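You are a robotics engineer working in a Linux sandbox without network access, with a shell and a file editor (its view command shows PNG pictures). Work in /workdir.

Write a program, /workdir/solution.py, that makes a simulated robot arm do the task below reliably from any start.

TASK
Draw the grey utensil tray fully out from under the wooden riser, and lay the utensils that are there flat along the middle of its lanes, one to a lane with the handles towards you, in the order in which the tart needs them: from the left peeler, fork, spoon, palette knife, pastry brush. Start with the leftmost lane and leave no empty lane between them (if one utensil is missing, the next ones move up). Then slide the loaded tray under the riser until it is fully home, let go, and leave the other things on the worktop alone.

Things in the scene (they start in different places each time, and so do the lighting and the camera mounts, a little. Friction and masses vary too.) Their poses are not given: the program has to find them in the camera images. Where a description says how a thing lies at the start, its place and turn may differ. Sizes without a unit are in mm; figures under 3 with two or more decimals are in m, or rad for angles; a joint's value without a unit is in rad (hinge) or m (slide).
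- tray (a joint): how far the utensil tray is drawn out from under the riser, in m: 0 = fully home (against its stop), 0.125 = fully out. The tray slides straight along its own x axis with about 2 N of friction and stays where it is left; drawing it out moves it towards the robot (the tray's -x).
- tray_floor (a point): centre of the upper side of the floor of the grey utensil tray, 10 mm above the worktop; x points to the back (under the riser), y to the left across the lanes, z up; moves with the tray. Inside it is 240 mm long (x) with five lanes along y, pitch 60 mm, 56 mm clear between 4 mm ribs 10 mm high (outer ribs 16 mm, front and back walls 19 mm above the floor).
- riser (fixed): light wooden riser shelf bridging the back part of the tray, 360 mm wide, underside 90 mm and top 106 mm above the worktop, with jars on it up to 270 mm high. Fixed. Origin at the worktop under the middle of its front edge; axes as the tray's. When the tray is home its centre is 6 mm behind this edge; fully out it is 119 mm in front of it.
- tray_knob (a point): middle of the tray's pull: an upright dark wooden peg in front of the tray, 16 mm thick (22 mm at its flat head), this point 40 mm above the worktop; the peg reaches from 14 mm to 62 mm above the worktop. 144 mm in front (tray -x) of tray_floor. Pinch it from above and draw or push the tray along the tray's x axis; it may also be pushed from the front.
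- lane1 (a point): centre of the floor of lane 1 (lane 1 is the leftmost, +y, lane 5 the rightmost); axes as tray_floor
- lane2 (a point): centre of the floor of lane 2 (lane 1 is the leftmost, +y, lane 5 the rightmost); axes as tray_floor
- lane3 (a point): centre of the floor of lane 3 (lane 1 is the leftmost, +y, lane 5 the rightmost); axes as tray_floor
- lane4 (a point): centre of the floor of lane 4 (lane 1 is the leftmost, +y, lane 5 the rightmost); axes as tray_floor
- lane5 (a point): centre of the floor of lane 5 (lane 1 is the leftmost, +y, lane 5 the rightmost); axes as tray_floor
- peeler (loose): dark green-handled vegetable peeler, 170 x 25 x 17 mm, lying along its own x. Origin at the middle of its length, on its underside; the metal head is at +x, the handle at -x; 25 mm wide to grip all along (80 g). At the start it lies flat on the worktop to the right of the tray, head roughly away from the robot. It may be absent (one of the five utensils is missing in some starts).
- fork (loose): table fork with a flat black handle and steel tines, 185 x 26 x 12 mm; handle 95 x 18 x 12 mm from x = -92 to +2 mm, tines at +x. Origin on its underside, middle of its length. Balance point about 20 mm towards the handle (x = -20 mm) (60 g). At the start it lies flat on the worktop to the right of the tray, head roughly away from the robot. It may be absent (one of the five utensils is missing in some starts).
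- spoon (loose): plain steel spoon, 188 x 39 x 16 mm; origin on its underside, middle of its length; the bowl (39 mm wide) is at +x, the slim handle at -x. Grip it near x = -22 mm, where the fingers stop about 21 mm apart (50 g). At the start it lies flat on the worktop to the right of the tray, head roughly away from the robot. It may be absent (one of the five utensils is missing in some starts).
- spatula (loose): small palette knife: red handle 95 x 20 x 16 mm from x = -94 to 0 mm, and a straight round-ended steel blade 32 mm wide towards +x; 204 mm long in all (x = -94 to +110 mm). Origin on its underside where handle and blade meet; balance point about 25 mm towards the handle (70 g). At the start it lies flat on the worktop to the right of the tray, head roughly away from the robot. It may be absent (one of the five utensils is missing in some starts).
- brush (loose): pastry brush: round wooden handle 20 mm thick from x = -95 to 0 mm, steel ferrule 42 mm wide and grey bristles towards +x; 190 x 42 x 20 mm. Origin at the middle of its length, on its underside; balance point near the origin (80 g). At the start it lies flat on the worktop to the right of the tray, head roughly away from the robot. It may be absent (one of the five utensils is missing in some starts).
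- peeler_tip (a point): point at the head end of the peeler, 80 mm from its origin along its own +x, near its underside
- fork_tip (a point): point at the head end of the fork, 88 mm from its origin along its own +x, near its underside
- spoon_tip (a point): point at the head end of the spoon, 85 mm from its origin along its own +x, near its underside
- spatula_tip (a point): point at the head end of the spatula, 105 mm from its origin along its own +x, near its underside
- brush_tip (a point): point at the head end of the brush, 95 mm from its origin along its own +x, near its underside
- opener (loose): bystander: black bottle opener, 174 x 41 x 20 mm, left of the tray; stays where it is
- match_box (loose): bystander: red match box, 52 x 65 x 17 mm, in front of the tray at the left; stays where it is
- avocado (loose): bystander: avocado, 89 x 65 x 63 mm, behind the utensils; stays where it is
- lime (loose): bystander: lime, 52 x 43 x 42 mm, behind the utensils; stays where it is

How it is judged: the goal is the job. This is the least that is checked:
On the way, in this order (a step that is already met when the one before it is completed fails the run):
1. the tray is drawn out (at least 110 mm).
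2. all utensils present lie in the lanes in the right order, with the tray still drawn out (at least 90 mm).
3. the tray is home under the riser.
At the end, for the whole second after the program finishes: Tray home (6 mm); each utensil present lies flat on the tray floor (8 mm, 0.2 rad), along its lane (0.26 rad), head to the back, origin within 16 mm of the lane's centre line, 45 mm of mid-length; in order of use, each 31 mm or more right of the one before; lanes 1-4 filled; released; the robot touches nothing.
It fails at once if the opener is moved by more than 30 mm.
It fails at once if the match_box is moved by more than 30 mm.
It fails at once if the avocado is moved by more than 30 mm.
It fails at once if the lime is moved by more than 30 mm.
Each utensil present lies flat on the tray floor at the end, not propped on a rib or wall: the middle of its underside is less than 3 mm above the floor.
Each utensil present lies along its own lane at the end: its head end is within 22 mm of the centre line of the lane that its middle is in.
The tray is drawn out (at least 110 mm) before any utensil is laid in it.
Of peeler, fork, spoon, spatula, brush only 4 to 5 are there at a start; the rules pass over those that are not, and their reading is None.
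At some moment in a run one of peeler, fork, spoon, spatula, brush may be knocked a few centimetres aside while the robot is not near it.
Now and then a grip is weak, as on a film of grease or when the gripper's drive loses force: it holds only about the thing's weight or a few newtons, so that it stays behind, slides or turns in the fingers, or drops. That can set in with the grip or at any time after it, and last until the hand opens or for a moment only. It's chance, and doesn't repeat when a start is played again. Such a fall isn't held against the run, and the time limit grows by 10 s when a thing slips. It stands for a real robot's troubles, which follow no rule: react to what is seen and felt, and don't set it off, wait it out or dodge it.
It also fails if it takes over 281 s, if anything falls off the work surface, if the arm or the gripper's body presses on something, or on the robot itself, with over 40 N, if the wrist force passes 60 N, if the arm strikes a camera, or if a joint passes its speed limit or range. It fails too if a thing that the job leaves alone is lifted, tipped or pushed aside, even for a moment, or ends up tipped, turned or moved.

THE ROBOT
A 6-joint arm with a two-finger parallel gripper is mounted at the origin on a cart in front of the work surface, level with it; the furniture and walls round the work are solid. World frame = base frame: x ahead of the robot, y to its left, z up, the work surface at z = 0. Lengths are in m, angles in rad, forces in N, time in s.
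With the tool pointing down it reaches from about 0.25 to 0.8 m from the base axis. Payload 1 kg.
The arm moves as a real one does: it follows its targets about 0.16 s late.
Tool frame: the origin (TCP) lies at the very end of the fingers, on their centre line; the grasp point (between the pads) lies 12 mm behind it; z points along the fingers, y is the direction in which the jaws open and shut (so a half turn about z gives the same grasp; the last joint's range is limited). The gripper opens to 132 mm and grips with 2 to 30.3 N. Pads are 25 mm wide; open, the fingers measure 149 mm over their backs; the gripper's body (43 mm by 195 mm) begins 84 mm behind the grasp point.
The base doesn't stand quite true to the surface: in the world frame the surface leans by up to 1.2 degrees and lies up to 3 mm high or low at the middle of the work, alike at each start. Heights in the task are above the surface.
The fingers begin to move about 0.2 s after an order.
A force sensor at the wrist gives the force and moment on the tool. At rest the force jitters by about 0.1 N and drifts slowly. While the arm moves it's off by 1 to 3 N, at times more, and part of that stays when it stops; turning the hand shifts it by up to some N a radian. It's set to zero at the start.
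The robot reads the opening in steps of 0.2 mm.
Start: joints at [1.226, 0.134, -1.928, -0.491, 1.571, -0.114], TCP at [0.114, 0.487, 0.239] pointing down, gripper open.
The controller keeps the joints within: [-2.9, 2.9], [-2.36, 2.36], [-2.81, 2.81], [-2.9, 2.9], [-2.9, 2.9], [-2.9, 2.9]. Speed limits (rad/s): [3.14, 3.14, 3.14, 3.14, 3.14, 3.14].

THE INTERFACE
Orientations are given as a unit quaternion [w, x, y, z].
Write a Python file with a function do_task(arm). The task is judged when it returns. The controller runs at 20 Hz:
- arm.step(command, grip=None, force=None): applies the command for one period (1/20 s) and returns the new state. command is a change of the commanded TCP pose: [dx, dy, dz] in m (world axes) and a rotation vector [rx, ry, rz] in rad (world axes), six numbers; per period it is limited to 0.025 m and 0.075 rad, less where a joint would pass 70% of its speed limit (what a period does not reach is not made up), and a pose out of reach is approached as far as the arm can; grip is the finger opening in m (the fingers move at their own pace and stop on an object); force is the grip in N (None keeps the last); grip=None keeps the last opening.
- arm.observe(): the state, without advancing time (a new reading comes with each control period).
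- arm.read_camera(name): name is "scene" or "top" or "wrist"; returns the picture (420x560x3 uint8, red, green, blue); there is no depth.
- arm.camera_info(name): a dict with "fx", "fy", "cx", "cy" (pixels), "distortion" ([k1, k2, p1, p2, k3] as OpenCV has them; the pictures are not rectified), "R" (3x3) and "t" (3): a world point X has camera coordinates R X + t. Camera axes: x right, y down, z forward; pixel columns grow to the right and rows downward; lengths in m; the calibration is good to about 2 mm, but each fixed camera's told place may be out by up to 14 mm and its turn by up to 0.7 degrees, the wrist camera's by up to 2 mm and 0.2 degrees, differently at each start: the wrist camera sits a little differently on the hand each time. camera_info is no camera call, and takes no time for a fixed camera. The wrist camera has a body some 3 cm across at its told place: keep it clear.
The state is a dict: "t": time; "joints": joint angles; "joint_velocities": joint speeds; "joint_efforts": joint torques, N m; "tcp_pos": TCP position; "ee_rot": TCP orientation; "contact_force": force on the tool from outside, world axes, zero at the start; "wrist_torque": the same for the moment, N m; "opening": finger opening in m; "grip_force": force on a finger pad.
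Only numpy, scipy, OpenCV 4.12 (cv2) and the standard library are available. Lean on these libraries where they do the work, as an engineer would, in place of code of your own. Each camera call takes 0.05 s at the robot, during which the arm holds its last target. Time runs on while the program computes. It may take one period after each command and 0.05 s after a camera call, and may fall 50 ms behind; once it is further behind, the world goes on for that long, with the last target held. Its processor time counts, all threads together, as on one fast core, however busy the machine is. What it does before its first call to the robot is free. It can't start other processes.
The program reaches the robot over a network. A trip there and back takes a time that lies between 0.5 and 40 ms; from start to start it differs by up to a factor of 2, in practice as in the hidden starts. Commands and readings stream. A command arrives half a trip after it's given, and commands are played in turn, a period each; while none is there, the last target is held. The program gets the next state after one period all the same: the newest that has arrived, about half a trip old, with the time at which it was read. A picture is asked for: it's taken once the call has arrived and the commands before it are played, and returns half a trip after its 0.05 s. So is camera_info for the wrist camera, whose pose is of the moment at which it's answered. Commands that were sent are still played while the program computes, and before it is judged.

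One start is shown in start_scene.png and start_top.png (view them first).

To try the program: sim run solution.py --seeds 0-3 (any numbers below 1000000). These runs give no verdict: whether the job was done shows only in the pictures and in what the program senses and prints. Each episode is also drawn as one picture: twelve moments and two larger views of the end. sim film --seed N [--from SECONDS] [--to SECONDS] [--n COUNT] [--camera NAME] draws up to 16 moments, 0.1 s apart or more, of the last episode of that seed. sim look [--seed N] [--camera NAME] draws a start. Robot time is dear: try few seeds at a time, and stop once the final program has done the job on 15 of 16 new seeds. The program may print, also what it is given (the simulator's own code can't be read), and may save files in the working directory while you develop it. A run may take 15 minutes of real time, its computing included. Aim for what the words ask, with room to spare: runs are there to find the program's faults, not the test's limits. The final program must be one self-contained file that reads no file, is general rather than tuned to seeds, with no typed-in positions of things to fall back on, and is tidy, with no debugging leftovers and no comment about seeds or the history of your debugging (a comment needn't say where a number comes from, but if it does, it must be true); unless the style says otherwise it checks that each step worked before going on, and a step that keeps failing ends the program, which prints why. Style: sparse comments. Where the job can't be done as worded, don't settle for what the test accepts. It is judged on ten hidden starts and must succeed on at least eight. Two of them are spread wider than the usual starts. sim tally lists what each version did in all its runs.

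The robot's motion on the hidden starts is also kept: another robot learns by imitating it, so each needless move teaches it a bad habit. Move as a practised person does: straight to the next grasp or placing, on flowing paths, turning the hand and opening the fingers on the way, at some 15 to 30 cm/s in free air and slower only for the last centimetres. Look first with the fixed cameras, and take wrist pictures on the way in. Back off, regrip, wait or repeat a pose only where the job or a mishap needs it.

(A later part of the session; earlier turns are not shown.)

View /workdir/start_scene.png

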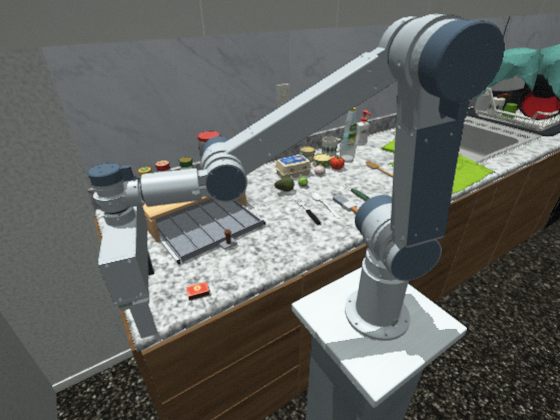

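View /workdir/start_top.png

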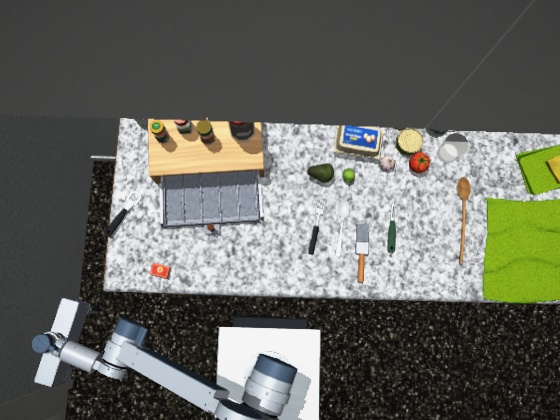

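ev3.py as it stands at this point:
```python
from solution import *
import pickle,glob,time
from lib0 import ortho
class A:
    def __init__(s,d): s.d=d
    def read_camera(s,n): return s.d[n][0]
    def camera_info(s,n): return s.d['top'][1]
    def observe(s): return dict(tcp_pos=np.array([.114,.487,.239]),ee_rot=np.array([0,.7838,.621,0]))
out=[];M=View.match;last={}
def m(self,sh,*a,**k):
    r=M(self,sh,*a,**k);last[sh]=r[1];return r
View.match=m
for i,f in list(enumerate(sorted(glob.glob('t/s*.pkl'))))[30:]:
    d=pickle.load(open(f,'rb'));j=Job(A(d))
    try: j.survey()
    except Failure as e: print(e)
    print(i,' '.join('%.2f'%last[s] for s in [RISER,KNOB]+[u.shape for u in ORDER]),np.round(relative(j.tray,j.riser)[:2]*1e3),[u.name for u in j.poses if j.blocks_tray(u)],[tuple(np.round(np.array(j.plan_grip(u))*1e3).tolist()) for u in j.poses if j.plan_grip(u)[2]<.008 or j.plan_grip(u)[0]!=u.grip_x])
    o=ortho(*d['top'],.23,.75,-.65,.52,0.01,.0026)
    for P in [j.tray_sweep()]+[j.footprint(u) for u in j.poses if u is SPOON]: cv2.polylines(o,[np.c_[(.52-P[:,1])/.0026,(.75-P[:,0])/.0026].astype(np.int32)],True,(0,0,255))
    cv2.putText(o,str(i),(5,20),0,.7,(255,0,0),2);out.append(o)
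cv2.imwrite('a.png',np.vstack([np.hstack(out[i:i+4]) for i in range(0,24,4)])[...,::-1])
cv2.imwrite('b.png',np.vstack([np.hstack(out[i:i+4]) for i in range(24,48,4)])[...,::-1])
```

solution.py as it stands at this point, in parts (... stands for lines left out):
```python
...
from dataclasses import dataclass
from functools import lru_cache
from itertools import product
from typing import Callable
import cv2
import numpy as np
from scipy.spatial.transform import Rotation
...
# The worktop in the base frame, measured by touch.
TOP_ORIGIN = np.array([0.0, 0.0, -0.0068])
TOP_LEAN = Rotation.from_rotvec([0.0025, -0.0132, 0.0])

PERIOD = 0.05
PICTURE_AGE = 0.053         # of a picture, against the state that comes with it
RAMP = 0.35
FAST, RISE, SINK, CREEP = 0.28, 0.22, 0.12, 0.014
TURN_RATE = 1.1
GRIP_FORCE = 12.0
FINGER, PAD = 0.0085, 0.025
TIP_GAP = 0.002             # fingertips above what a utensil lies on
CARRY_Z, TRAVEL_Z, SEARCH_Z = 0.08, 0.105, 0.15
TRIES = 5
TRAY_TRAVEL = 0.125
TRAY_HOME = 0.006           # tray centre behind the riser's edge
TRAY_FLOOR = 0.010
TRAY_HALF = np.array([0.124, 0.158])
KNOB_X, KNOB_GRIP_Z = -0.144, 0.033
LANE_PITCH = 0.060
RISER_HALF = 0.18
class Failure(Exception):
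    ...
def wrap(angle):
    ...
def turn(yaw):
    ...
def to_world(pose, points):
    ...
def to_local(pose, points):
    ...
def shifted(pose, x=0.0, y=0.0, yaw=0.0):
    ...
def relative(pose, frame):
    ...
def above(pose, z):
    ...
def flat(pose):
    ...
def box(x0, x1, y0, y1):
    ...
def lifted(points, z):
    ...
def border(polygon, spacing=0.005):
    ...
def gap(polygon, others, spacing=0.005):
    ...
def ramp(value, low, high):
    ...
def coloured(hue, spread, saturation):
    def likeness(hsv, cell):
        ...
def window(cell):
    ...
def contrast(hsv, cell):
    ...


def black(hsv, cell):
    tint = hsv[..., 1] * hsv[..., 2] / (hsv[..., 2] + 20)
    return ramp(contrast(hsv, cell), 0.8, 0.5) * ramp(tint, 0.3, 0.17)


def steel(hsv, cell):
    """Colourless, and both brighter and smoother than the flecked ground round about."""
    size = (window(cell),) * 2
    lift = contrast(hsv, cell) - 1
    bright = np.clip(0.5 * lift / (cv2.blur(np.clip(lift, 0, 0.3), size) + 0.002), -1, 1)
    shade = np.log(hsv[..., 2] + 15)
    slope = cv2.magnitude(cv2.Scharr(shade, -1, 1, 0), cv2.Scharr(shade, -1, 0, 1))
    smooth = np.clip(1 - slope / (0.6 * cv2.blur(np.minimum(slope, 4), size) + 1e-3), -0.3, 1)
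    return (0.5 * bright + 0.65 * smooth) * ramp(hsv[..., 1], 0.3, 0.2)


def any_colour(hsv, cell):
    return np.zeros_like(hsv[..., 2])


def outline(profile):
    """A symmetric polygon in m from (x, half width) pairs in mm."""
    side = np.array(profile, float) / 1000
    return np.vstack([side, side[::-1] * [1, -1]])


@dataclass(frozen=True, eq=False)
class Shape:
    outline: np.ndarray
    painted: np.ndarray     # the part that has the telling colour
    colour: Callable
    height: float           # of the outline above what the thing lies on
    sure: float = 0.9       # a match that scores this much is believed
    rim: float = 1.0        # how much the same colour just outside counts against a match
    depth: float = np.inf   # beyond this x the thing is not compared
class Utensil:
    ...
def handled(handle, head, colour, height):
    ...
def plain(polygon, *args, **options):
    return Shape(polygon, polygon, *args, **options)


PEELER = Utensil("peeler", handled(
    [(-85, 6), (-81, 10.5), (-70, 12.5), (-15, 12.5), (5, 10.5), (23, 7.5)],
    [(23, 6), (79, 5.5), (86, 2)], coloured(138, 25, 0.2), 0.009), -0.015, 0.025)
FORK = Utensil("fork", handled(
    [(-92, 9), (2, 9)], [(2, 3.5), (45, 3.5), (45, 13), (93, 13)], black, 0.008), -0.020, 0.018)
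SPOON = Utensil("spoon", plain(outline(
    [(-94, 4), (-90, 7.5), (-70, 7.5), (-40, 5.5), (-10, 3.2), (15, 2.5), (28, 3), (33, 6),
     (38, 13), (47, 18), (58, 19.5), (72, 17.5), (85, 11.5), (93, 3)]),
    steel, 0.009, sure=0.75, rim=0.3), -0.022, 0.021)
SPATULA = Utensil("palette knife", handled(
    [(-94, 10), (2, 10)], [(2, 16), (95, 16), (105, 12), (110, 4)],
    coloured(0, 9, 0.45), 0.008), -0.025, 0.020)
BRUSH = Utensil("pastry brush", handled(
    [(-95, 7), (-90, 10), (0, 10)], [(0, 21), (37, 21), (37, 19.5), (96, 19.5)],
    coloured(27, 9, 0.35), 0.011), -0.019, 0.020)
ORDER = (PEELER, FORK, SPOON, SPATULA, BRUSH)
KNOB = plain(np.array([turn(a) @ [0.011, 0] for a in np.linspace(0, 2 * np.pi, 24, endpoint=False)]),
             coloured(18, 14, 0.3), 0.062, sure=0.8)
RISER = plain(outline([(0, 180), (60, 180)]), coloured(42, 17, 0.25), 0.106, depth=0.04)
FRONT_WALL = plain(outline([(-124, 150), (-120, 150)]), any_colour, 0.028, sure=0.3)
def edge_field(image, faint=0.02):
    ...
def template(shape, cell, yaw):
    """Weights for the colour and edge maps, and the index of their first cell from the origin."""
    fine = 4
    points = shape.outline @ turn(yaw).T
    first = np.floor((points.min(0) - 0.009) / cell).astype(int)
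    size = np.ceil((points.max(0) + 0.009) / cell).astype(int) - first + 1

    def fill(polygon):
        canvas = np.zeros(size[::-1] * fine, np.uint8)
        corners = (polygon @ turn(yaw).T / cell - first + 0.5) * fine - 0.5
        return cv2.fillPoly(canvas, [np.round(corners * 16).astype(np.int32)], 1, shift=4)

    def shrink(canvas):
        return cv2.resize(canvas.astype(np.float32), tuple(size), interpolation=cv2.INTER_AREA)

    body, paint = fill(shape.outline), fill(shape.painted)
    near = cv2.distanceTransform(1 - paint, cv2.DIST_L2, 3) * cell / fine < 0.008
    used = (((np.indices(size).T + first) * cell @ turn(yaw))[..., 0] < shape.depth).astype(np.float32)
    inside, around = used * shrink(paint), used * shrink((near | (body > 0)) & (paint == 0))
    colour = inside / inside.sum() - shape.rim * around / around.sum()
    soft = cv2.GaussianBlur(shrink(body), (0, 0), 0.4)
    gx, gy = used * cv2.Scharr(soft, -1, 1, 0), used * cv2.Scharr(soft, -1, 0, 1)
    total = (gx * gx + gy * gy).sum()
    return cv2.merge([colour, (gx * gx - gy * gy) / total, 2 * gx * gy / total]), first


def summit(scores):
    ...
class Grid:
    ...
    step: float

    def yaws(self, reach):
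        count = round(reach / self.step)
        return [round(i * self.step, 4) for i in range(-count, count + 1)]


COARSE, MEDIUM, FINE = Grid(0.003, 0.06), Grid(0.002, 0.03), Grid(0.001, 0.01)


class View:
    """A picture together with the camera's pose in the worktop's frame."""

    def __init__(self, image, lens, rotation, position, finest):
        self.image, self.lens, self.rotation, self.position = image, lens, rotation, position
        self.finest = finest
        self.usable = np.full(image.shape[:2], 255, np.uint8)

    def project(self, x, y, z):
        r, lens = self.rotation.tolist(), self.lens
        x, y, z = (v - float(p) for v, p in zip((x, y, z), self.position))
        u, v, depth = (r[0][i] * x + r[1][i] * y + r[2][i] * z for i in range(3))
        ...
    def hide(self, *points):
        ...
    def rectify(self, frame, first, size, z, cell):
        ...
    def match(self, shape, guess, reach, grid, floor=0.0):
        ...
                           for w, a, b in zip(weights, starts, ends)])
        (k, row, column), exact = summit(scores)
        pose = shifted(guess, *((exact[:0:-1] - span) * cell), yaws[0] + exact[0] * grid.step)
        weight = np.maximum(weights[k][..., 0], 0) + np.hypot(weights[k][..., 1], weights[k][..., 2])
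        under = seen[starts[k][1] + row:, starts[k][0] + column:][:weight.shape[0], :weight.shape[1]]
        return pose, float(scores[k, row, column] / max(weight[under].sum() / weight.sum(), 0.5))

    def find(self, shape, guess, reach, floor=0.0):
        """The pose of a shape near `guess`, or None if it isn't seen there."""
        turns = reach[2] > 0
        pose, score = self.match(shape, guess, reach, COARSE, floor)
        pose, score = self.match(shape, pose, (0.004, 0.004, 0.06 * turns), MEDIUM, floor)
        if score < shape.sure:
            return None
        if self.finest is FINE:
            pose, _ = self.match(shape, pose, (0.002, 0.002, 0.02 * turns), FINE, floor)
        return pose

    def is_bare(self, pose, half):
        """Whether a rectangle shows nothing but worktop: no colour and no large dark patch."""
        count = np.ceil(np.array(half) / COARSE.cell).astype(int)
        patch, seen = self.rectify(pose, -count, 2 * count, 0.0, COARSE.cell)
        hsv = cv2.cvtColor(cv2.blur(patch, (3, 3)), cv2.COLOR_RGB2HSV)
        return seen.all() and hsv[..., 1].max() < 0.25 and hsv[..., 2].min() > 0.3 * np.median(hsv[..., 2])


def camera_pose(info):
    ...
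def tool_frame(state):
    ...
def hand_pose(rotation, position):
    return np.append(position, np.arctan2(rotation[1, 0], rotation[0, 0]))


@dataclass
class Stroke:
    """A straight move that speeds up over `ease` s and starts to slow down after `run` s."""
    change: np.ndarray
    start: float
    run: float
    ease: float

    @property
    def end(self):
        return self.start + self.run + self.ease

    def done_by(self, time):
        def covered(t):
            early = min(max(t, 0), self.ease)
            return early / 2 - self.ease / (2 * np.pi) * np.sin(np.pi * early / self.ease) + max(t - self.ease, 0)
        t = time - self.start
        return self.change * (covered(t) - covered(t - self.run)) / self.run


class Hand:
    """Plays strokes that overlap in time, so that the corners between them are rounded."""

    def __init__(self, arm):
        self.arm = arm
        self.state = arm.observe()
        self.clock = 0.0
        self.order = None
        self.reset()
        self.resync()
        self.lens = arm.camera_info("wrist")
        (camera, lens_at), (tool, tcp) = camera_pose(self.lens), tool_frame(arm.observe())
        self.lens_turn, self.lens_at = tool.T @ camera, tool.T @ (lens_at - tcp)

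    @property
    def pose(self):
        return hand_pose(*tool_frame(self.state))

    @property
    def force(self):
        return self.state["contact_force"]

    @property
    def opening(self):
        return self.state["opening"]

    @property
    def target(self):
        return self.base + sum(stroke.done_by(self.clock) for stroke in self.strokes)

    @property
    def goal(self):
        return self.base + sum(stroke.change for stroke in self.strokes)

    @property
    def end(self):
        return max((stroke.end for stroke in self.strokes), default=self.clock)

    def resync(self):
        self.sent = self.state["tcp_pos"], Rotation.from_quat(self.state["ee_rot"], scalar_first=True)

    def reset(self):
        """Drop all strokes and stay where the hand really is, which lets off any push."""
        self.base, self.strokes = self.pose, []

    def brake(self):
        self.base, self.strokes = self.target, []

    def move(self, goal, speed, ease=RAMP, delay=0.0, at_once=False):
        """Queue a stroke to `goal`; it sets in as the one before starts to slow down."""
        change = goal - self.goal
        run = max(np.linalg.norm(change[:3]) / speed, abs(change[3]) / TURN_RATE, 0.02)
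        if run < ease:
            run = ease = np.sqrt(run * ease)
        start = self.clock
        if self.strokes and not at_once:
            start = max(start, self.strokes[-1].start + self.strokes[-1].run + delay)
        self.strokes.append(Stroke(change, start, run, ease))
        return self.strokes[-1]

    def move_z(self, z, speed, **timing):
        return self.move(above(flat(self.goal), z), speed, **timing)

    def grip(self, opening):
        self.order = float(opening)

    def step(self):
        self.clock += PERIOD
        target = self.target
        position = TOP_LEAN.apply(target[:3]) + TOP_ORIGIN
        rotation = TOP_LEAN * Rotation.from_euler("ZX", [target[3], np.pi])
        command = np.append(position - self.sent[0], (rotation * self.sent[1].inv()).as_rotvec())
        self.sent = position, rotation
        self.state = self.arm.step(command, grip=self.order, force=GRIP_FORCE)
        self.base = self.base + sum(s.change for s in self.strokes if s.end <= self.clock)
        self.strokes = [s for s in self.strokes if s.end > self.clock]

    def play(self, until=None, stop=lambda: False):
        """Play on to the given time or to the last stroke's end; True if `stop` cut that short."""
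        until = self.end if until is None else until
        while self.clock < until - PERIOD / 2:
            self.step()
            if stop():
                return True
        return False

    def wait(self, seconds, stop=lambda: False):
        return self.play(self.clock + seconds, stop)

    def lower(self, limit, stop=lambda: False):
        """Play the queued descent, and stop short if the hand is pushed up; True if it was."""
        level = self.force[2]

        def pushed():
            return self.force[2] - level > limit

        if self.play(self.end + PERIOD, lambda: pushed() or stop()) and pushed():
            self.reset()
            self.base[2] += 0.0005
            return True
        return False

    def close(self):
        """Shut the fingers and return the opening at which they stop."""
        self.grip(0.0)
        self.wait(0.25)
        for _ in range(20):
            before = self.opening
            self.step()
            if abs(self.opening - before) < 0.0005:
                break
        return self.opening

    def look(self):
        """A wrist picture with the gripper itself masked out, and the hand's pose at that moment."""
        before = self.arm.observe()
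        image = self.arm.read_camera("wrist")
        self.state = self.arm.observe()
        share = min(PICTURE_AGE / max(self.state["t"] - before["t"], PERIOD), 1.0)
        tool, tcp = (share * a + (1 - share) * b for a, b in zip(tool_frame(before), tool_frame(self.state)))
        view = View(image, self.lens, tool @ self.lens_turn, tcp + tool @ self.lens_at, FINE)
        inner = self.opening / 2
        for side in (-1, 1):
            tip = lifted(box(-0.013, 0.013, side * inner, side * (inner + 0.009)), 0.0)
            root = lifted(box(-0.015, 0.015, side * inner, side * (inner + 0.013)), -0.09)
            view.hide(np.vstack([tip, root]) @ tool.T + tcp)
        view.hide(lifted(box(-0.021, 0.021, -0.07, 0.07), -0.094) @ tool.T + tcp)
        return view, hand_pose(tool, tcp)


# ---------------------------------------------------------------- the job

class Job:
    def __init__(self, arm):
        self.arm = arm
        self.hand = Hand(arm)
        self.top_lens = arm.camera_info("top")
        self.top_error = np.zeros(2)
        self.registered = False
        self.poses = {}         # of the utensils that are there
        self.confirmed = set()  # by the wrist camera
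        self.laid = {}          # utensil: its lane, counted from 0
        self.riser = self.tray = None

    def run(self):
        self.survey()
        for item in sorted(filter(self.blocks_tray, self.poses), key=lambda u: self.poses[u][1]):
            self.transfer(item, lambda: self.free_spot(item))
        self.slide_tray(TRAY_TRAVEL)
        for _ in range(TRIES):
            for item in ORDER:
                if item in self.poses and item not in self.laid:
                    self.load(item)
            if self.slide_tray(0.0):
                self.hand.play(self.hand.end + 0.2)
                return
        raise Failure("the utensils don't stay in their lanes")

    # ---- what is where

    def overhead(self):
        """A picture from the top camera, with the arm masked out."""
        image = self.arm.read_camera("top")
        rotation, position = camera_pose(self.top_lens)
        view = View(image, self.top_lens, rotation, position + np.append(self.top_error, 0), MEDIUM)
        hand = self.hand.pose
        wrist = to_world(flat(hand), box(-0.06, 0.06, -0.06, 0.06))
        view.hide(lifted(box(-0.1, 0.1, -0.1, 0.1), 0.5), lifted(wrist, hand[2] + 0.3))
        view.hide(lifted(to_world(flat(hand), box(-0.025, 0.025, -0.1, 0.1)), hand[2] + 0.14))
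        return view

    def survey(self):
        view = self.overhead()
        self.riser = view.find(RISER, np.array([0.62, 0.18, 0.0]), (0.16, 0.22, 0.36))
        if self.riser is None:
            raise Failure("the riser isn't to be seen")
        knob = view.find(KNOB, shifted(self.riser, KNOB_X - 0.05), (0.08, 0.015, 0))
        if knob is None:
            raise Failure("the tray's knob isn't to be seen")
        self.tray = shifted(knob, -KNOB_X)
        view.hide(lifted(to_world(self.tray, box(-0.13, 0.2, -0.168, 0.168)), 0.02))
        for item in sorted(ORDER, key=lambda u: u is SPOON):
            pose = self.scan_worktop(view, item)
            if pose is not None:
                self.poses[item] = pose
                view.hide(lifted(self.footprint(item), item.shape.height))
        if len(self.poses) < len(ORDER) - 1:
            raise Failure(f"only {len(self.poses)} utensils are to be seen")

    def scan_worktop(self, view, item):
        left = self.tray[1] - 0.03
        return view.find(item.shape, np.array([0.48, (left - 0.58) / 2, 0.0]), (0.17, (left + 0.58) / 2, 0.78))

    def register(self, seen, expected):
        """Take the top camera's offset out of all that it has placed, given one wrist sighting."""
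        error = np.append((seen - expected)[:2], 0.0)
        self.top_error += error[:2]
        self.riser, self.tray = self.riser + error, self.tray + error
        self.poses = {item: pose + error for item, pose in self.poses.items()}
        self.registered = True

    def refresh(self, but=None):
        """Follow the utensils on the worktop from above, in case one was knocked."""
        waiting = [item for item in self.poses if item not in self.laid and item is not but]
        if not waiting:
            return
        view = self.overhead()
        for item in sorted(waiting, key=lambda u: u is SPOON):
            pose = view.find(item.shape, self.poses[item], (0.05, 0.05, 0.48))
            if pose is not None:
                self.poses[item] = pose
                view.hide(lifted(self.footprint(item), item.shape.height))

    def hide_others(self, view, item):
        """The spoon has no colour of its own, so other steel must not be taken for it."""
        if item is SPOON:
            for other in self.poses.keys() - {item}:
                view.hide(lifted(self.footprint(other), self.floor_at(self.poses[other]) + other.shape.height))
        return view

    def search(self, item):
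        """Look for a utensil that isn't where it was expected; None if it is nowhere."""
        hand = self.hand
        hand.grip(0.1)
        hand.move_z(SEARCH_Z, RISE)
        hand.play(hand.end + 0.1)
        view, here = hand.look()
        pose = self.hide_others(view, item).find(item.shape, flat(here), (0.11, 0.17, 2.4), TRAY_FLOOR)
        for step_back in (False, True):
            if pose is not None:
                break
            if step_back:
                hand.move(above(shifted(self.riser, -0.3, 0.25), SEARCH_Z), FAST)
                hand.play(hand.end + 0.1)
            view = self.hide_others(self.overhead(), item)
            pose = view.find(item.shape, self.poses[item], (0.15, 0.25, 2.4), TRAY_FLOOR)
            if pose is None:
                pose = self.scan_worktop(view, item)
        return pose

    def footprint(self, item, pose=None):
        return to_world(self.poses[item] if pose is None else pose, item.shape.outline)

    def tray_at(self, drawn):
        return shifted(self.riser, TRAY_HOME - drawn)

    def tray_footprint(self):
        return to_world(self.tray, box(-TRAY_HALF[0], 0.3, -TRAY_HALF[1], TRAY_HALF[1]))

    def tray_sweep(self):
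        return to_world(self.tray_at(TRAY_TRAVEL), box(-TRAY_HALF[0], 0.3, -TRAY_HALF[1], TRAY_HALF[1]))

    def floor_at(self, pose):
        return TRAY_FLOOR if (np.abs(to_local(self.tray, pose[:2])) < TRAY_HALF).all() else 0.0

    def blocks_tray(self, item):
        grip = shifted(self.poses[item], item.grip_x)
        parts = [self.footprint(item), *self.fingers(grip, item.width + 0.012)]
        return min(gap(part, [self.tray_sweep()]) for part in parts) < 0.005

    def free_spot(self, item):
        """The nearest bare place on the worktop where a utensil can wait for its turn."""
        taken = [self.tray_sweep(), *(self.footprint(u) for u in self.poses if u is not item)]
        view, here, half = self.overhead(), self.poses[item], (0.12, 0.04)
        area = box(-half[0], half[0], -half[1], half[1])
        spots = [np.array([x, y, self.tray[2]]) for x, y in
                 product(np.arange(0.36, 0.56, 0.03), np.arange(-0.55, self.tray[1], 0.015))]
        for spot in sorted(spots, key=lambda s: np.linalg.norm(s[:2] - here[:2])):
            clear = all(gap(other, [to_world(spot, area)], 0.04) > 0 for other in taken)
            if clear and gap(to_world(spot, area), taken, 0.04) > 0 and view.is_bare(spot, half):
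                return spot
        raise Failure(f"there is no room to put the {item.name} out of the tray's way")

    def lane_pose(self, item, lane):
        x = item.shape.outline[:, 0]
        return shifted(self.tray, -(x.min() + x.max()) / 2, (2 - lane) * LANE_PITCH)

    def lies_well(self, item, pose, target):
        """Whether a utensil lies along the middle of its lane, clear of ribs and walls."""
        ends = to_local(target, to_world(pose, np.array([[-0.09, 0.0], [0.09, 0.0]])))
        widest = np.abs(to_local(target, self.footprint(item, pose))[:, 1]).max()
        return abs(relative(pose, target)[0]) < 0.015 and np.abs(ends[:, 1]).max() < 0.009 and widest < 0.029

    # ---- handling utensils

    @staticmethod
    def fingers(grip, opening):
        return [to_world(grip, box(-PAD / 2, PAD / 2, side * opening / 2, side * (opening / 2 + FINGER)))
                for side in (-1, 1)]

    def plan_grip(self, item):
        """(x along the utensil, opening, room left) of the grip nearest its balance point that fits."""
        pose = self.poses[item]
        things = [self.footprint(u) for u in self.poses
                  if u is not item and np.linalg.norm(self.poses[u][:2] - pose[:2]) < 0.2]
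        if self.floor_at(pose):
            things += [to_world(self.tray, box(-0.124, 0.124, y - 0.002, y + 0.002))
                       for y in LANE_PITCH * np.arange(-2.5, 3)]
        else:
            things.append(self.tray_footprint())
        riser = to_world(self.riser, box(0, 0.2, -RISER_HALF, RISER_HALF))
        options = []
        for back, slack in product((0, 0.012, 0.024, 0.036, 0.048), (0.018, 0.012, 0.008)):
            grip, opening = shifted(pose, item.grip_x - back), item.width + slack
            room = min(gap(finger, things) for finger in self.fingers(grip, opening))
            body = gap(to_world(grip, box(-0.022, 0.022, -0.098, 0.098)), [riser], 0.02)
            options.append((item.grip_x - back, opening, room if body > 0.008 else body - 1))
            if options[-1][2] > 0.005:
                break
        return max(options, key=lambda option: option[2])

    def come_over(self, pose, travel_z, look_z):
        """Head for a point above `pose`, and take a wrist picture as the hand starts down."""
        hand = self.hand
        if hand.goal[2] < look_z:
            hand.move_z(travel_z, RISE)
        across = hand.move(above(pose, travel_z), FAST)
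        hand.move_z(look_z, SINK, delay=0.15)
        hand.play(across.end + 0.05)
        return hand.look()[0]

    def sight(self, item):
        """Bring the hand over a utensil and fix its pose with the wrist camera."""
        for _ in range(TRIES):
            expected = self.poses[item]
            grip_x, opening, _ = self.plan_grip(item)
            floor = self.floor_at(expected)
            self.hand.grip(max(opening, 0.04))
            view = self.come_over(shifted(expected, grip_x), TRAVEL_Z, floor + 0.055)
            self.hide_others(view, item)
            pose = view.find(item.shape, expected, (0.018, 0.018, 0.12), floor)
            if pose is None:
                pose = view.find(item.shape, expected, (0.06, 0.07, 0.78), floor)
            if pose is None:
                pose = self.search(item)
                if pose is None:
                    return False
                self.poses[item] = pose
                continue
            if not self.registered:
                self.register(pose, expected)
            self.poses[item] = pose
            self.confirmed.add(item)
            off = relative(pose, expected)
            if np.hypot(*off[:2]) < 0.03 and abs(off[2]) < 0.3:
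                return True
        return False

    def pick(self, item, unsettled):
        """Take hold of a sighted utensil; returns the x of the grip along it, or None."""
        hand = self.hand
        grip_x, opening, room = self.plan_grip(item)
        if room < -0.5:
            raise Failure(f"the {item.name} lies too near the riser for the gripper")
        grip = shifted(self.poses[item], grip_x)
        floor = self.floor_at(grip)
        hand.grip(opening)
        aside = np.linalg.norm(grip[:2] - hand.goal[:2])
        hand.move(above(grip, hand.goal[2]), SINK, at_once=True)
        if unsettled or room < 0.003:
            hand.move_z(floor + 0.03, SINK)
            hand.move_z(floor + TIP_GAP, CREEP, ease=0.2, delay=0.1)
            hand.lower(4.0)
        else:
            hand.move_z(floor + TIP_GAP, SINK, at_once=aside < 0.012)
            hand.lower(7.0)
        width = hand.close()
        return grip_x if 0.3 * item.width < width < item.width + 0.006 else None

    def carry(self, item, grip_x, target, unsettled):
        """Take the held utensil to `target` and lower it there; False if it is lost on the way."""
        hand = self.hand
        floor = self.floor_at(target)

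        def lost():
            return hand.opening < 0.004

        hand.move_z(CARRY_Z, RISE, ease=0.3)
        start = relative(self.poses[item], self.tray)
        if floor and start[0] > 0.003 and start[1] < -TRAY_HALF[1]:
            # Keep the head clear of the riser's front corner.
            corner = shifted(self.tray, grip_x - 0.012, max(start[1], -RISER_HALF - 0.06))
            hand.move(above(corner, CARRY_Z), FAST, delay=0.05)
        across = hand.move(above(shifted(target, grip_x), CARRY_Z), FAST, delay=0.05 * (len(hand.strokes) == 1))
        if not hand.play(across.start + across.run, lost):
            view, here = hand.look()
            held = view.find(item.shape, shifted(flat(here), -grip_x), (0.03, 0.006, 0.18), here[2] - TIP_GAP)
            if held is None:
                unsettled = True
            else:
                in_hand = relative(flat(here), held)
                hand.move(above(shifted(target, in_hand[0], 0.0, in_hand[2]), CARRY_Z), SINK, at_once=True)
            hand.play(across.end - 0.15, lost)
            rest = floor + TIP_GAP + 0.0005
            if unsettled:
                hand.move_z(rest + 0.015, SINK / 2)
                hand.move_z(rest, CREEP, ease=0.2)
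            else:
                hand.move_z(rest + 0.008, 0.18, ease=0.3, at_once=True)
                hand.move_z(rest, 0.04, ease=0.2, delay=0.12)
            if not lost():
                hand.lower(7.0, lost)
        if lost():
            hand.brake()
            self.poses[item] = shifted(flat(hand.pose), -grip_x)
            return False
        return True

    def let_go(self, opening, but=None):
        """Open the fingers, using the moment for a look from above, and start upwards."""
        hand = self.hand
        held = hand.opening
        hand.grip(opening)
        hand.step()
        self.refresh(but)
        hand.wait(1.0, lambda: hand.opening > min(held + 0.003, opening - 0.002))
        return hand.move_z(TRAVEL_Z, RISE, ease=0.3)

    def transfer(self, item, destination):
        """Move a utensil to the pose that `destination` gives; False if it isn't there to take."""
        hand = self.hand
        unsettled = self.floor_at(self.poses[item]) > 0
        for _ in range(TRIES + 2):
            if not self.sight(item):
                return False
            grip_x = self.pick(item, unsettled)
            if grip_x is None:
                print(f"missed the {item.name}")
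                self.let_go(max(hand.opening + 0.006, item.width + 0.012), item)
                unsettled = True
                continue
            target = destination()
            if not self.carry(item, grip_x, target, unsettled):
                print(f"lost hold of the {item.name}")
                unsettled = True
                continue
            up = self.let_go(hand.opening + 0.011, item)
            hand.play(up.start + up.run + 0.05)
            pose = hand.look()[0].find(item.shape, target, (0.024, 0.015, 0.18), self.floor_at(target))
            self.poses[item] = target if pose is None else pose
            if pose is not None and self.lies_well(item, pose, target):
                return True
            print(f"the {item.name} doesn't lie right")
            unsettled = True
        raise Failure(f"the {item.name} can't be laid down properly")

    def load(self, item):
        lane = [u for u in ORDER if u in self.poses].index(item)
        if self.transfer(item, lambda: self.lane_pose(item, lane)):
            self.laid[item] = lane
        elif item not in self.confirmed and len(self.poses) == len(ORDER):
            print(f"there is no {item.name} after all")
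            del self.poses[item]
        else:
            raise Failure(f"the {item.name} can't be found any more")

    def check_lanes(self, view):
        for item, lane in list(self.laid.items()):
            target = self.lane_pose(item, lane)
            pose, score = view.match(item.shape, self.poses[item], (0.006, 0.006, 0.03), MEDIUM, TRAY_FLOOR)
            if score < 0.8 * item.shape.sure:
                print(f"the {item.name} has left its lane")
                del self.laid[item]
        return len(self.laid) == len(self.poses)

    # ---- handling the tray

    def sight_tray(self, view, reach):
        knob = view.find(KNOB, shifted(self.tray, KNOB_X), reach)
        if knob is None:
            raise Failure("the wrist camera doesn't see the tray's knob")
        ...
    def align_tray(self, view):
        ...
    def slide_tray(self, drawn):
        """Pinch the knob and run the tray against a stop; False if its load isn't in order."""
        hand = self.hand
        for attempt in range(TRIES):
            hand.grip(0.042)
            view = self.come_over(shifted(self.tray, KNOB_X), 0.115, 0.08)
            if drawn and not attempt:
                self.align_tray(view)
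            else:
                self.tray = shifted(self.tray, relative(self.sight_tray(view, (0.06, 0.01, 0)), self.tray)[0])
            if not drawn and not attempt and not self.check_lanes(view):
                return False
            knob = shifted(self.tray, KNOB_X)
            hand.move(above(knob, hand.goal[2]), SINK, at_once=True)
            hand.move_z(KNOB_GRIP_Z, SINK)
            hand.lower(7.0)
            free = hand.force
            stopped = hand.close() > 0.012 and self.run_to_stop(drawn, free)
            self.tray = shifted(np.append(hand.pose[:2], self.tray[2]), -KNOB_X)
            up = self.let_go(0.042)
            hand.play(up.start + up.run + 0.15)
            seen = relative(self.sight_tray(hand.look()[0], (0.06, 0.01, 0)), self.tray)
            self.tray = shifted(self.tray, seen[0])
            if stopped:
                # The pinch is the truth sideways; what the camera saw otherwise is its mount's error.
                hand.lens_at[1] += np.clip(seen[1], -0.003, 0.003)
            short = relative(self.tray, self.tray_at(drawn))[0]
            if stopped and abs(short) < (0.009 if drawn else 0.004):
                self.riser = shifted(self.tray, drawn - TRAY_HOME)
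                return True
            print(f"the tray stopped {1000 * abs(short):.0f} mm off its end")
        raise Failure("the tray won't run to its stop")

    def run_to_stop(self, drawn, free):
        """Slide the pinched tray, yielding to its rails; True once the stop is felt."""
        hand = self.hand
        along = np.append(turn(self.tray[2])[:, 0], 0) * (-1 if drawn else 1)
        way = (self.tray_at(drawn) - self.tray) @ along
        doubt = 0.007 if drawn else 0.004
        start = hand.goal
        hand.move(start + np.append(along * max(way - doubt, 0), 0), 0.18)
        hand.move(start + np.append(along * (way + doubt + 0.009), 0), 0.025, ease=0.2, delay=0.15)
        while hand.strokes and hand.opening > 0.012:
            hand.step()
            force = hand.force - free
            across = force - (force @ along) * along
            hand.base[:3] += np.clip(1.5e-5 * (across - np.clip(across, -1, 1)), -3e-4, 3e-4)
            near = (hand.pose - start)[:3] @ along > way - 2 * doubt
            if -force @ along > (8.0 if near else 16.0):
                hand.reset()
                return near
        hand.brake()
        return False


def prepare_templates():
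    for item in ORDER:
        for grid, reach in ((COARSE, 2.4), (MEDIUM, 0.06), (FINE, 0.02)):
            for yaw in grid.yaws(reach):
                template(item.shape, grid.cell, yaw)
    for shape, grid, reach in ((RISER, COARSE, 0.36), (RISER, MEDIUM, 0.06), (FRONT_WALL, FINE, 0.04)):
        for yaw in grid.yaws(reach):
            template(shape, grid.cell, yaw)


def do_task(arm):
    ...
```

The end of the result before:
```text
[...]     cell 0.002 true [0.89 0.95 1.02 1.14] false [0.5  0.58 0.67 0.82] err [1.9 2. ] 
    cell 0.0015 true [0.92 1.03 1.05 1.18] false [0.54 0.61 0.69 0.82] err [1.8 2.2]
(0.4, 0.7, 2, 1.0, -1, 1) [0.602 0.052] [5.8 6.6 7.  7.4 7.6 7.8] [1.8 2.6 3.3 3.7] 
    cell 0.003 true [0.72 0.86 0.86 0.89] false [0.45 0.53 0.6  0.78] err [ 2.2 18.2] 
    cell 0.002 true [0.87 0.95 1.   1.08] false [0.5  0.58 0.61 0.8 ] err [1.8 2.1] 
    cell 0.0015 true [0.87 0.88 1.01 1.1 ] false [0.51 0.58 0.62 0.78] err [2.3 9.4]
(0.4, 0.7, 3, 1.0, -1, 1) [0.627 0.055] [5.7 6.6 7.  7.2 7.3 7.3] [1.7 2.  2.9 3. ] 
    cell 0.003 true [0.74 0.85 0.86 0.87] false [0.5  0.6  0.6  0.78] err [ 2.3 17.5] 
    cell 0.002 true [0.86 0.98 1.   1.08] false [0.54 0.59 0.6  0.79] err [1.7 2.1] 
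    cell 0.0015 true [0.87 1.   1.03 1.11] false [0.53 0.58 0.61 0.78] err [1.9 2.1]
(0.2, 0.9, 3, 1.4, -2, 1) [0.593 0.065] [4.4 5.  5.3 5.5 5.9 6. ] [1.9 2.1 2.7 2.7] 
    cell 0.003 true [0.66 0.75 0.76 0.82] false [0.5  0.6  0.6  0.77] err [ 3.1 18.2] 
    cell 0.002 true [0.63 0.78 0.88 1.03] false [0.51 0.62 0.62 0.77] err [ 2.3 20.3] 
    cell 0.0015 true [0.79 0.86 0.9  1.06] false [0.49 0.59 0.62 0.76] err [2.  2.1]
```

```bash
cd /workdir; cat > ed.py <<'E'
s=open('solution.py').read()
def rep(a,b):
    global s
    assert s.count(a)==1,(s.count(a),a)
    s=s.replace(a,b)
def between(a,b,new):
    global s
    i=s.index(a);j=s.index(b,i)
    s=s[:i]+new+s[j:]
def save(): open('solution.py','w').write(s)
E
python3 - <<'E'
from ed import *
between('def steel(','def any_colour','''def steel(hsv, cell):
    """Colourless, brighter than the flecked ground round about, and smoother along the grid's x."""
    size = (window(cell),) * 2
    lift = contrast(hsv, cell) - 1
    bright = np.clip(0.5 * lift / (cv2.blur(np.clip(lift, 0, 0.3), size) + 0.002), -2, 1)
    shade = np.log(hsv[..., 2] + 15)
    trend = cv2.GaussianBlur(shade, (int(0.012 / cell) * 2 + 1, 1), 0.004 / cell)
    rough = cv2.blur(np.abs(shade - trend), (3, 1))
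    smooth = np.clip(1 - rough / (0.8 * cv2.blur(np.minimum(rough, 0.12), size) + 1e-5), -0.3, 1)
    return (0.3 * bright + 0.9 * smooth) * ramp(hsv[..., 1], 0.3, 0.2)


''')
rep("    rim: float = 1.0        # how much the same colour just outside counts against a match\n","")
rep("shape.rim * around","around")
rep("steel, 0.009, sure=0.75, rim=0.3), -0.022, 0.021)","steel, 0.009), -0.022, 0.027)")
rep("coloured(138, 25, 0.2)","coloured(132, 28, 0.15)")
rep("coloured(0, 9, 0.45)","coloured(0, 9, 0.35)")
rep("coloured(27, 9, 0.35)","coloured(27, 9, 0.3)")
rep("0.28, 0.22, 0.12, 0.014","0.28, 0.22, 0.12, 0.012")
rep('''    def __init__(self, image, lens, rotation, position, finest):
        self.image, self.lens, self.rotation, self.position = image, lens, rotation, position
        self.finest = finest
''','''    def __init__(self, image, lens, rotation, position, grids):
        self.image, self.lens, self.rotation, self.position = image, lens, rotation, position
        self.grids = grids
''')
between('    def find(self','    def is_bare','''    def best(self, shape, guess, reach, floor=0.0):
        """Like match, from rough to exact; a wide reach in yaw is searched sector by sector."""
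        rough, exact = self.grids
        count = int(np.ceil(reach[2] / SECTOR / 2 - 0.5))
        pose, _ = max((self.match(shape, shifted(guess, yaw=2 * SECTOR * i),
                                  (reach[0], reach[1], min(reach[2], SECTOR)), rough, floor)
                       for i in range(-count, count + 1)), key=lambda found: found[1])
        return self.match(shape, pose, (1.5 * rough.cell, 1.5 * rough.cell, min(reach[2], rough.step)), exact, floor)

    def find(self, shape, guess, reach, floor=0.0):
        """The pose of a shape near `guess`, or None if it isn't seen there."""
        pose, score = self.best(shape, guess, reach, floor)
        return pose if score > shape.sure else None

''')
rep("Grid(0.001, 0.01)\n","Grid(0.001, 0.01)\nSECTOR = 0.6\n")
rep("tcp + tool @ self.lens_at, FINE)","tcp + tool @ self.lens_at, (MEDIUM, FINE))")
rep("np.append(self.top_error, 0), MEDIUM)","np.append(self.top_error, 0), (COARSE, MEDIUM))")
between('    def run(self):','        self.slide_tray(TRAY_TRAVEL)','''    def run(self):
        self.survey()
        for item in sorted(filter(self.blocks_tray, self.poses), key=lambda u: self.poses[u][1]):
            self.transfer(item, self.free_spot)
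''')
between('        for _ in range(TRIES):\n            for item in ORDER:','            if self.slide_tray(0.0)','''        for _ in range(TRIES):
            for item in ORDER:
                if item in self.poses and item not in self.laid:
                    self.transfer(item, self.lane_pose)
                    self.laid.add(item)
''')
between('        self.confirmed = set()','        self.riser = self.tray = None','        self.laid = set()\n')
rep("self.riser = self.tray = None","self.riser = self.tray = self.first_view = None")
rep('''        view = self.overhead()
        self.riser = view.find''','''        view = self.first_view = self.overhead()
        self.riser = view.find''')
between('        for item in sorted(ORDER, key=lambda u: u is SPOON):','    def register','''        found = {item: self.scan_worktop(view, item) for item in ORDER if item is not SPOON}
        # The clearest go first, so that none is taken for another as well.
        for item in [*sorted(found, key=lambda u: -found[u][1]), SPOON]:
            self.hide_others(view, item)
            if item is SPOON:
                pose, score = self.scan_worktop(view, item)
            else:
                pose, score = view.best(item.shape, found[item][0], (0.003, 0.003, 0.06))
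            if score > item.shape.sure or item is SPOON and len(self.poses) < len(ORDER) - 1:
                self.poses[item] = pose
        if len(self.poses) < len(ORDER) - 1:
            raise Failure("fewer than four utensils are to be seen")

    def scan_worktop(self, view, item):
        middle, half = (self.tray[1] - 0.61) / 2, (self.tray[1] + 0.55) / 2
        return view.best(item.shape, np.array([0.48, middle, 0.0]), (0.17, half, SECTOR))

''')
rep('''        self.top_error += error[:2]
''','''        self.top_error += error
        self.first_view.position += error
''')
rep("self.top_error = np.zeros(2)","self.top_error = np.zeros(3)")
rep("position + np.append(self.top_error, 0)","position + self.top_error")
between('        view = self.overhead()\n        for item in sorted(waiting','    def footprint','''        view = self.overhead()
        clear = view.usable.copy()
        for item in sorted(waiting, key=lambda u: u is SPOON):
            view.usable = clear.copy()
            pose = self.hide_others(view, item).find(item.shape, self.poses[item], (0.05, 0.05, 0.48))
            if pose is not None:
                self.poses[item] = pose

    def hide_others(self, view, item):
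        for other in self.poses.keys() - {item}:
            view.hide(lifted(self.footprint(other), self.floor_at(self.poses[other]) + other.shape.height))
        return view

    def search(self, item):
        """Look for a utensil that isn't where it was expected, first close by and then from above."""
        hand = self.hand
        hand.grip(0.1)
        hand.move_z(SEARCH_Z, RISE)
        hand.play(hand.end + 0.1)
        view, here = hand.look()
        pose = self.hide_others(view, item).find(item.shape, flat(here), (0.13, 0.17, np.pi), TRAY_FLOOR)
        for step_aside in (False, True):
            if pose is not None:
                break
            if step_aside:
                hand.move(above(shifted(self.riser, -0.3, 0.3), SEARCH_Z), FAST)
                hand.play(hand.end + 0.1)
            view = self.hide_others(self.overhead(), item)
            pose, score = max(view.best(item.shape, self.poses[item], (0.18, 0.18, np.pi), TRAY_FLOOR),
                              self.scan_worktop(view, item), key=lambda found: found[1])
            pose = pose if score > item.shape.sure else None
        if pose is None:
            raise Failure(f"the {item.name} can't be found")
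        return pose

''')
rep("view, here, half = self.overhead(), self.poses[item], (0.12, 0.04)","view, here, half = self.first_view, self.poses[item], (0.115, 0.036)")
rep('''    def lane_pose(self, item, lane):
''','''    def lane_pose(self, item):
        lane = [u for u in ORDER if u in self.poses].index(item)
''')
rep('''    def lies_well(self, item, pose, target):
        """Whether a utensil lies along the middle of its lane, clear of ribs and walls."""
''','''    def lies_well(self, item, target):
        """Whether a utensil lies along the middle of its lane, clear of ribs and walls."""
        pose = self.poses[item]
''')
rep("self.footprint(item, pose))[:, 1]","self.footprint(item))[:, 1]")
rep("widest < 0.029","widest < 0.028")
rep('''    def footprint(self, item, pose=None):
        return to_world(self.poses[item] if pose is None else pose, item.shape.outline)''','''    def footprint(self, item):
        return to_world(self.poses[item], item.shape.outline)''')
between('    def sight(self, item):','    def carry(','''    def sight(self, item):
        """Bring the hand over a utensil and fix its pose with the wrist camera."""
        for _ in range(TRIES):
            expected = self.poses[item]
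            if abs(wrap(expected[2]) - np.arctan2(expected[1], expected[0])) > 2.8:
                raise Failure(f"the {item.name} has spun round further than the wrist can turn")
            grip_x, opening, _ = self.plan_grip(item)
            floor = self.floor_at(expected)
            self.hand.grip(max(opening, 0.04))
            view = self.come_over(shifted(expected, grip_x), TRAVEL_Z, floor + 0.055)
            if self.registered:
                self.hide_others(view, item)
            pose, score = view.best(item.shape, expected, (0.018, 0.018, 0.12), floor)
            if score < 1.2:
                wider = view.best(item.shape, expected, (0.06, 0.07, SECTOR), floor)
                pose, score = max((pose, score + 0.1), wider, key=lambda found: found[1])
            if score < item.shape.sure:
                self.poses[item] = self.search(item)
                continue
            if not self.registered:
                self.register(pose, expected)
            self.poses[item] = pose
            off = relative(pose, expected)
            if np.hypot(*off[:2]) < 0.03 and abs(off[2]) < 0.3:
                return
        raise Failure(f"the wrist camera can't get a fix on the {item.name}")

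    def pick(self, item):
        """Take hold of a sighted utensil; returns the grip's x along it and whether it was felt for."""
        hand = self.hand
        grip_x, opening, room = self.plan_grip(item)
        if room < -0.5:
            raise Failure(f"the {item.name} lies too near the riser for the gripper")
        grip = shifted(self.poses[item], grip_x)
        floor = self.floor_at(grip)
        by_feel = room < 0.003 or floor > 0
        hand.grip(opening)
        aside = np.linalg.norm(grip[:2] - hand.goal[:2])
        hand.move(above(grip, hand.goal[2]), SINK, at_once=True)
        if by_feel:
            hand.move_z(floor + 0.028, SINK)
            hand.move_z(floor + TIP_GAP, CREEP, ease=0.2, delay=0.15)
            hand.lower(4.0)
        else:
            hand.move_z(floor + TIP_GAP, SINK, at_once=aside < 0.012)
            hand.lower(7.0)
        held = EMPTY < hand.close() < item.width + 0.007
        return grip_x if held else None, by_feel

''')
rep("TRIES = 5\n","EMPTY = 0.008               # the fingers shut further than this only on nothing\nTRIES = 5\n")
rep("return hand.opening < 0.004","return hand.opening < EMPTY")
s=__import__('ed').s
rep("def carry(self, item, grip_x, target, unsettled):","def carry(self, item, grip_x, target, by_feel):")
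rep('''                unsettled = True
            else:
                in_hand = relative(flat(here), held)
                hand.move(above(shifted(target, in_hand[0], 0.0, in_hand[2]), CARRY_Z), SINK, at_once=True)
''','''                by_feel = True
            else:
                # The pads square up a straight handle; only the tapering spoon can sit askew.
                x, _, yaw = relative(flat(here), held)
                hand.move(above(shifted(target, x, 0.0, yaw * (item is SPOON)), CARRY_Z), SINK, at_once=True)
''')
rep('''            if unsettled:
                hand.move_z(rest + 0.015, SINK / 2)''','''            if by_feel:
                hand.move_z(rest + 0.012, SINK)''')
rep("hand.move_z(rest, CREEP, ease=0.2)","hand.move_z(rest, CREEP, ease=0.2, delay=0.15)")
between('    def transfer(','    # ---- handling the tray','''    def transfer(self, item, destination):
        """Move a utensil to the pose that `destination` gives for it, and see that it lies there."""
        hand = self.hand
        for _ in range(TRIES + 2):
            self.sight(item)
            target = destination(item)
            if self.lies_well(item, target):
                return
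            grip_x, by_feel = self.pick(item)
            if grip_x is None:
                print(f"missed the {item.name}")
                self.let_go(max(hand.opening + 0.006, item.width + 0.01), item)
            elif not self.carry(item, grip_x, target, by_feel):
                print(f"lost hold of the {item.name}")
            else:
                up = self.let_go(hand.opening + 0.01, item)
                hand.play(up.start + up.run + 0.05)
                pose = hand.look()[0].find(item.shape, target, (0.024, 0.015, 0.15), self.floor_at(target))
                self.poses[item] = target if pose is None else pose
                if pose is not None and self.lies_well(item, target):
                    return
                print(f"the {item.name} doesn't lie right")
        raise Failure(f"the {item.name} can't be laid down properly")

    def check_lanes(self, view):
        """Whether every handle is still where it was laid."""
        for item in list(self.laid):
            _, score = view.match(item.shape, self.poses[item], (0.006, 0.004, 0.03), MEDIUM, TRAY_FLOOR)
            if score < item.shape.sure:
                print(f"the {item.name} has left its lane")
                self.laid.remove(item)
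        return len(self.laid) == len(self.poses)

''')
between('            stopped = hand.close()','        raise Failure("the tray won','''            stopped = hand.close() > EMPTY and self.run_to_stop(drawn, free)
            up = self.let_go(0.042)
            if stopped:
                hand.play(up.start + up.run + 0.15)
                seen = relative(self.sight_tray(hand.look()[0], (0.03, 0.01, 0)), self.tray)
                self.tray = shifted(self.tray, seen[0])
                # Sideways the pinch is the truth; what the camera sees otherwise is its mount's error.
                hand.lens_at[1] += np.clip(seen[1], -0.003, 0.003)
                if abs(relative(self.tray, self.tray_at(drawn))[0]) < (0.012 if drawn else 0.004):
                    self.riser = shifted(self.tray, drawn - TRAY_HOME)
                    return True
            print("the tray didn't reach its stop")
''')
rep('''        while hand.strokes and hand.opening > 0.012:
            hand.step()
''','''        pinch = hand.opening
        while hand.strokes and hand.opening > 0.6 * pinch:
            self.tray = shifted(np.append(hand.pose[:2], self.tray[2]), -KNOB_X)
            hand.step()
''')
rep("((COARSE, 2.4), (MEDIUM, 0.06), (FINE, 0.02))","((COARSE, SECTOR), (MEDIUM, SECTOR), (FINE, MEDIUM.step))")
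save()
E
sed -i 's/^    j=Job(A(d))$/    j=Job(A(d))/; s/\[30:\]:/[0:]:/; /imwrite/d' ev3.py; python3 ev3.py | awk '{print}' | cut -c1-100
```

```text
0 1.60 1.29 1.59 1.55 1.12 1.51 1.50 [-17.   1.] [] []
1 1.52 1.28 1.58 0.66 1.29 1.44 1.40 [-4.  1.] [] []
2 1.56 1.24 1.60 1.56 1.31 1.52 1.58 [-9. -0.] [] []
3 1.64 1.33 1.52 1.51 1.48 1.50 1.43 [6. 0.] [] []
4 1.58 1.16 1.60 1.58 1.32 1.42 1.48 [-8.  2.] [] []
5 1.55 1.37 1.52 1.57 1.45 1.45 1.43 [5. 0.] [] []
6 1.54 1.24 1.47 1.56 1.22 0.37 1.49 [-25.   2.] [] []
7 1.62 1.33 1.61 0.35 1.35 1.52 1.56 [-4.  1.] [] []
8 1.54 1.39 1.50 1.48 1.42 1.44 1.53 [-21.  -3.] [] []
9 1.47 1.08 1.49 1.40 1.34 1.52 1.47 [-13.   2.] [] []
10 1.51 1.47 1.51 1.51 0.63 1.55 1.39 [-8. -3.] [] []
11 1.49 1.17 1.57 1.55 1.41 1.41 1.61 [3. 0.] [] []
12 1.50 1.36 1.53 1.53 1.69 1.46 1.50 [-24.  -0.] ['peeler', 'palette knife'] []
13 1.58 1.31 1.55 1.55 1.51 0.21 1.45 [ 4. -1.] [] []
14 1.40 1.42 1.55 1.53 1.49 1.46 1.54 [-11.  -3.] [] []
15 1.53 1.29 1.47 1.50 0.70 1.41 1.45 [-13.   0.] [] []
16 1.52 1.17 1.58 1.56 1.53 1.48 1.43 [-15.  -2.] [] []
17 1.37 1.12 1.49 1.56 1.34 1.43 1.53 [ 2. -0.] [] []
18 1.57 1.35 1.46 1.41 0.63 1.37 1.41 [-20.  -3.] [] []
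19 1.53 1.35 1.60 1.59 1.38 0.28 1.50 [-2. -0.] [] []
20 1.52 1.27 1.57 1.58 1.35 1.56 0.31 [-7. -0.] [] []
21 1.51 1.21 1.49 1.46 1.57 0.29 1.47 [-17.  -2.] [] []
22 1.55 1.51 1.55 1.52 1.20 1.54 0.21 [-8. -2.] [] []
23 1.43 1.27 1.62 1.55 1.53 1.45 0.50 [-9.  1.] [] []
24 1.57 1.23 1.49 1.39 1.14 1.40 1.49 [-11.   0.] [] []
25 1.39 1.15 1.39 1.58 1.60 1.37 1.43 [ 9. -0.] [] []
26 1.58 1.38 1.52 1.42 1.57 1.46 1.48 [-17.  -3.] [] []
27 1.53 1.30 1.55 1.52 1.55 0.20 1.55 [-23.   0.] [] []
28 1.57 1.18 1.58 1.54 1.46 1.52 1.53 [3. 0.] [] []
29 1.53 1.49 1.46 0.37 1.47 1.44 1.57 [ 4. -1.] [] []
30 1.52 1.23 1.53 1.42 1.35 0.12 1.40 [-18.   0.] [] []
31 1.57 1.15 1.54 1.55 1.54 1.42 1.50 [-17.  -1.] [] []
32 1.65 1.31 1.59 1.48 1.34 1.54 1.50 [-12.  -1.] [] []
33 1.58 1.31 0.54 1.58 1.65 1.47 1.46 [-18.   1.] [] []
34 1.37 1.39 0.28 1.52 1.56 1.52 1.45 [-9. -0.] [] []
35 1.55 1.21 1.50 1.41 1.04 0.18 1.41 [ 3. -1.] [] []
36 1.50 1.18 1.47 1.59 1.35 0.25 1.45 [-12.  -1.] [] []
37 1.59 1.15 1.56 0.16 1.15 1.50 1.44 [-5. -1.] [] []
38 1.57 1.29 1.54 1.47 1.39 1.45 0.23 [-19.   1.] [] []
39 1.40 1.32 0.10 1.60 1.29 1.47 1.46 [-12.   2.] [] []
40 1.60 1.23 1.50 0.28 1.43 1.43 1.45 [-9. -1.] [] []
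41 1.38 1.22 1.49 1.60 1.28 1.45 1.46 [-17.  -1.] [] []
42 1.57 1.11 0.31 1.58 1.35 1.54 1.45 [5. 2.] [] []
43 1.52 1.38 1.62 1.52 1.40 1.48 0.32 [-11.  -1.] [] []
44 1.52 1.15 1.56 0.58 1.54 1.48 1.42 [ 2. -3.] [] []
45 1.45 1.10 1.66 1.41 0.56 1.42 1.38 [-8.  0.] [] []
46 1.49 1.40 1.53 1.50 1.22 1.51 1.38 [-18.   3.] [] []
47 1.55 1.21 1.54 1.58 1.42 1.59 1.47 [-21.   1.] [] []
48 1.45 1.16 1.56 1.63 0.68 1.43 1.44 [-14.   1.] [] []
49 1.50 1.36 1.62 1.60 1.49 1.53 1.46 [-21.   0.] [] []
50 1.64 1.18 1.61 1.61 1.64 1.55 1.47 [3. 2.] [] []
51 1.56 1.38 1.52 1.64 0.65 1.41 1.60 [-3. -1.] [] []
52 1.50 1.37 1.50 1.62 1.67 1.65 1.42 [-11.   1.] [] []
53 1.56 1.14 1.47 1.54 1.57 1.58 1.46 [ 3. -1.] [] []
54 1.57 1.08 1.45 1.36 1.40 1.43 1.48 [ 1. -1.] [] []
55 1.56 1.07 1.53 1.50 1.56 1.64 0.31 [-11.  -1.] [] []
56 1.56 1.18 1.61 1.59 0.64 1.57 1.54 [-9. -1.] [] []
57 1.54 1.39 0.05 1.49 1.25 1.48 1.51 [-5. -4.] [] []
58 1.58 1.19 1.52 1.55 1.51 1.46 1.46 [-15.   3.] [] []
59 1.62 1.05 1.60 1.55 1.16 1.38 1.47 [ 0. -2.] [] []
60 1.49 1.27 1.49 0.54 1.71 1.55 1.52 [-18.   2.] [] []
61 1.60 1.26 1.51 1.61 1.29 1.47 1.50 [-7. -2.] [] []
62 1.48 1.31 1.48 1.53 1.15 1.47 1.55 [-15.   1.] [] []
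63 1.61 1.39 1.55 1.48 1.62 1.46 1.51 [-1.  1.] [] []
64 1.56 1.27 1.58 1.49 1.38 1.57 1.47 [-21.  -1.] [] []
65 1.65 1.51 1.59 1.49 1.52 1.48 1.42 [-23.  -0.] [] []
66 1.58 1.48 1.55 1.54 1.20 1.46 1.54 [-7. -1.] [] []
67 1.47 1.17 1.64 1.45 1.53 1.51 1.49 [-9.  2.] [] []
68 1.42 1.09 0.32 1.49 1.34 1.50 1.45 [-22.   1.] [] []
69 1.46 1.40 1.54 1.44 1.37 0.12 1.48 [-9. -1.] [] []
70 1.49 1.53 1.55 1.47 1.31 1.49 1.48 [-18.  -1.] [] []
71 1.42 1.21 1.28 1.27 1.32 1.46 1.38 [ 0. -1.] [] []
72 1.40 1.39 1.57 1.57 1.43 0.32 1.48 [-14.   3.] [] []
73 1.60 1.11 1.60 1.65 1.28 1.48 1.47 [1. 0.] [] []
74 1.43 1.41 1.52 1.44 1.49 1.48 1.53 [-12.   1.] [] []
75 1.52 1.09 0.25 1.52 1.36 1.49 1.51 [-19.  -2.] [] []
76 1.45 1.28 1.60 1.56 1.47 1.38 1.38 [ 2. -5.] [] []
77 1.49 1.33 1.51 1.51 1.53 1.59 0.31 [-5. -1.] [] []
```

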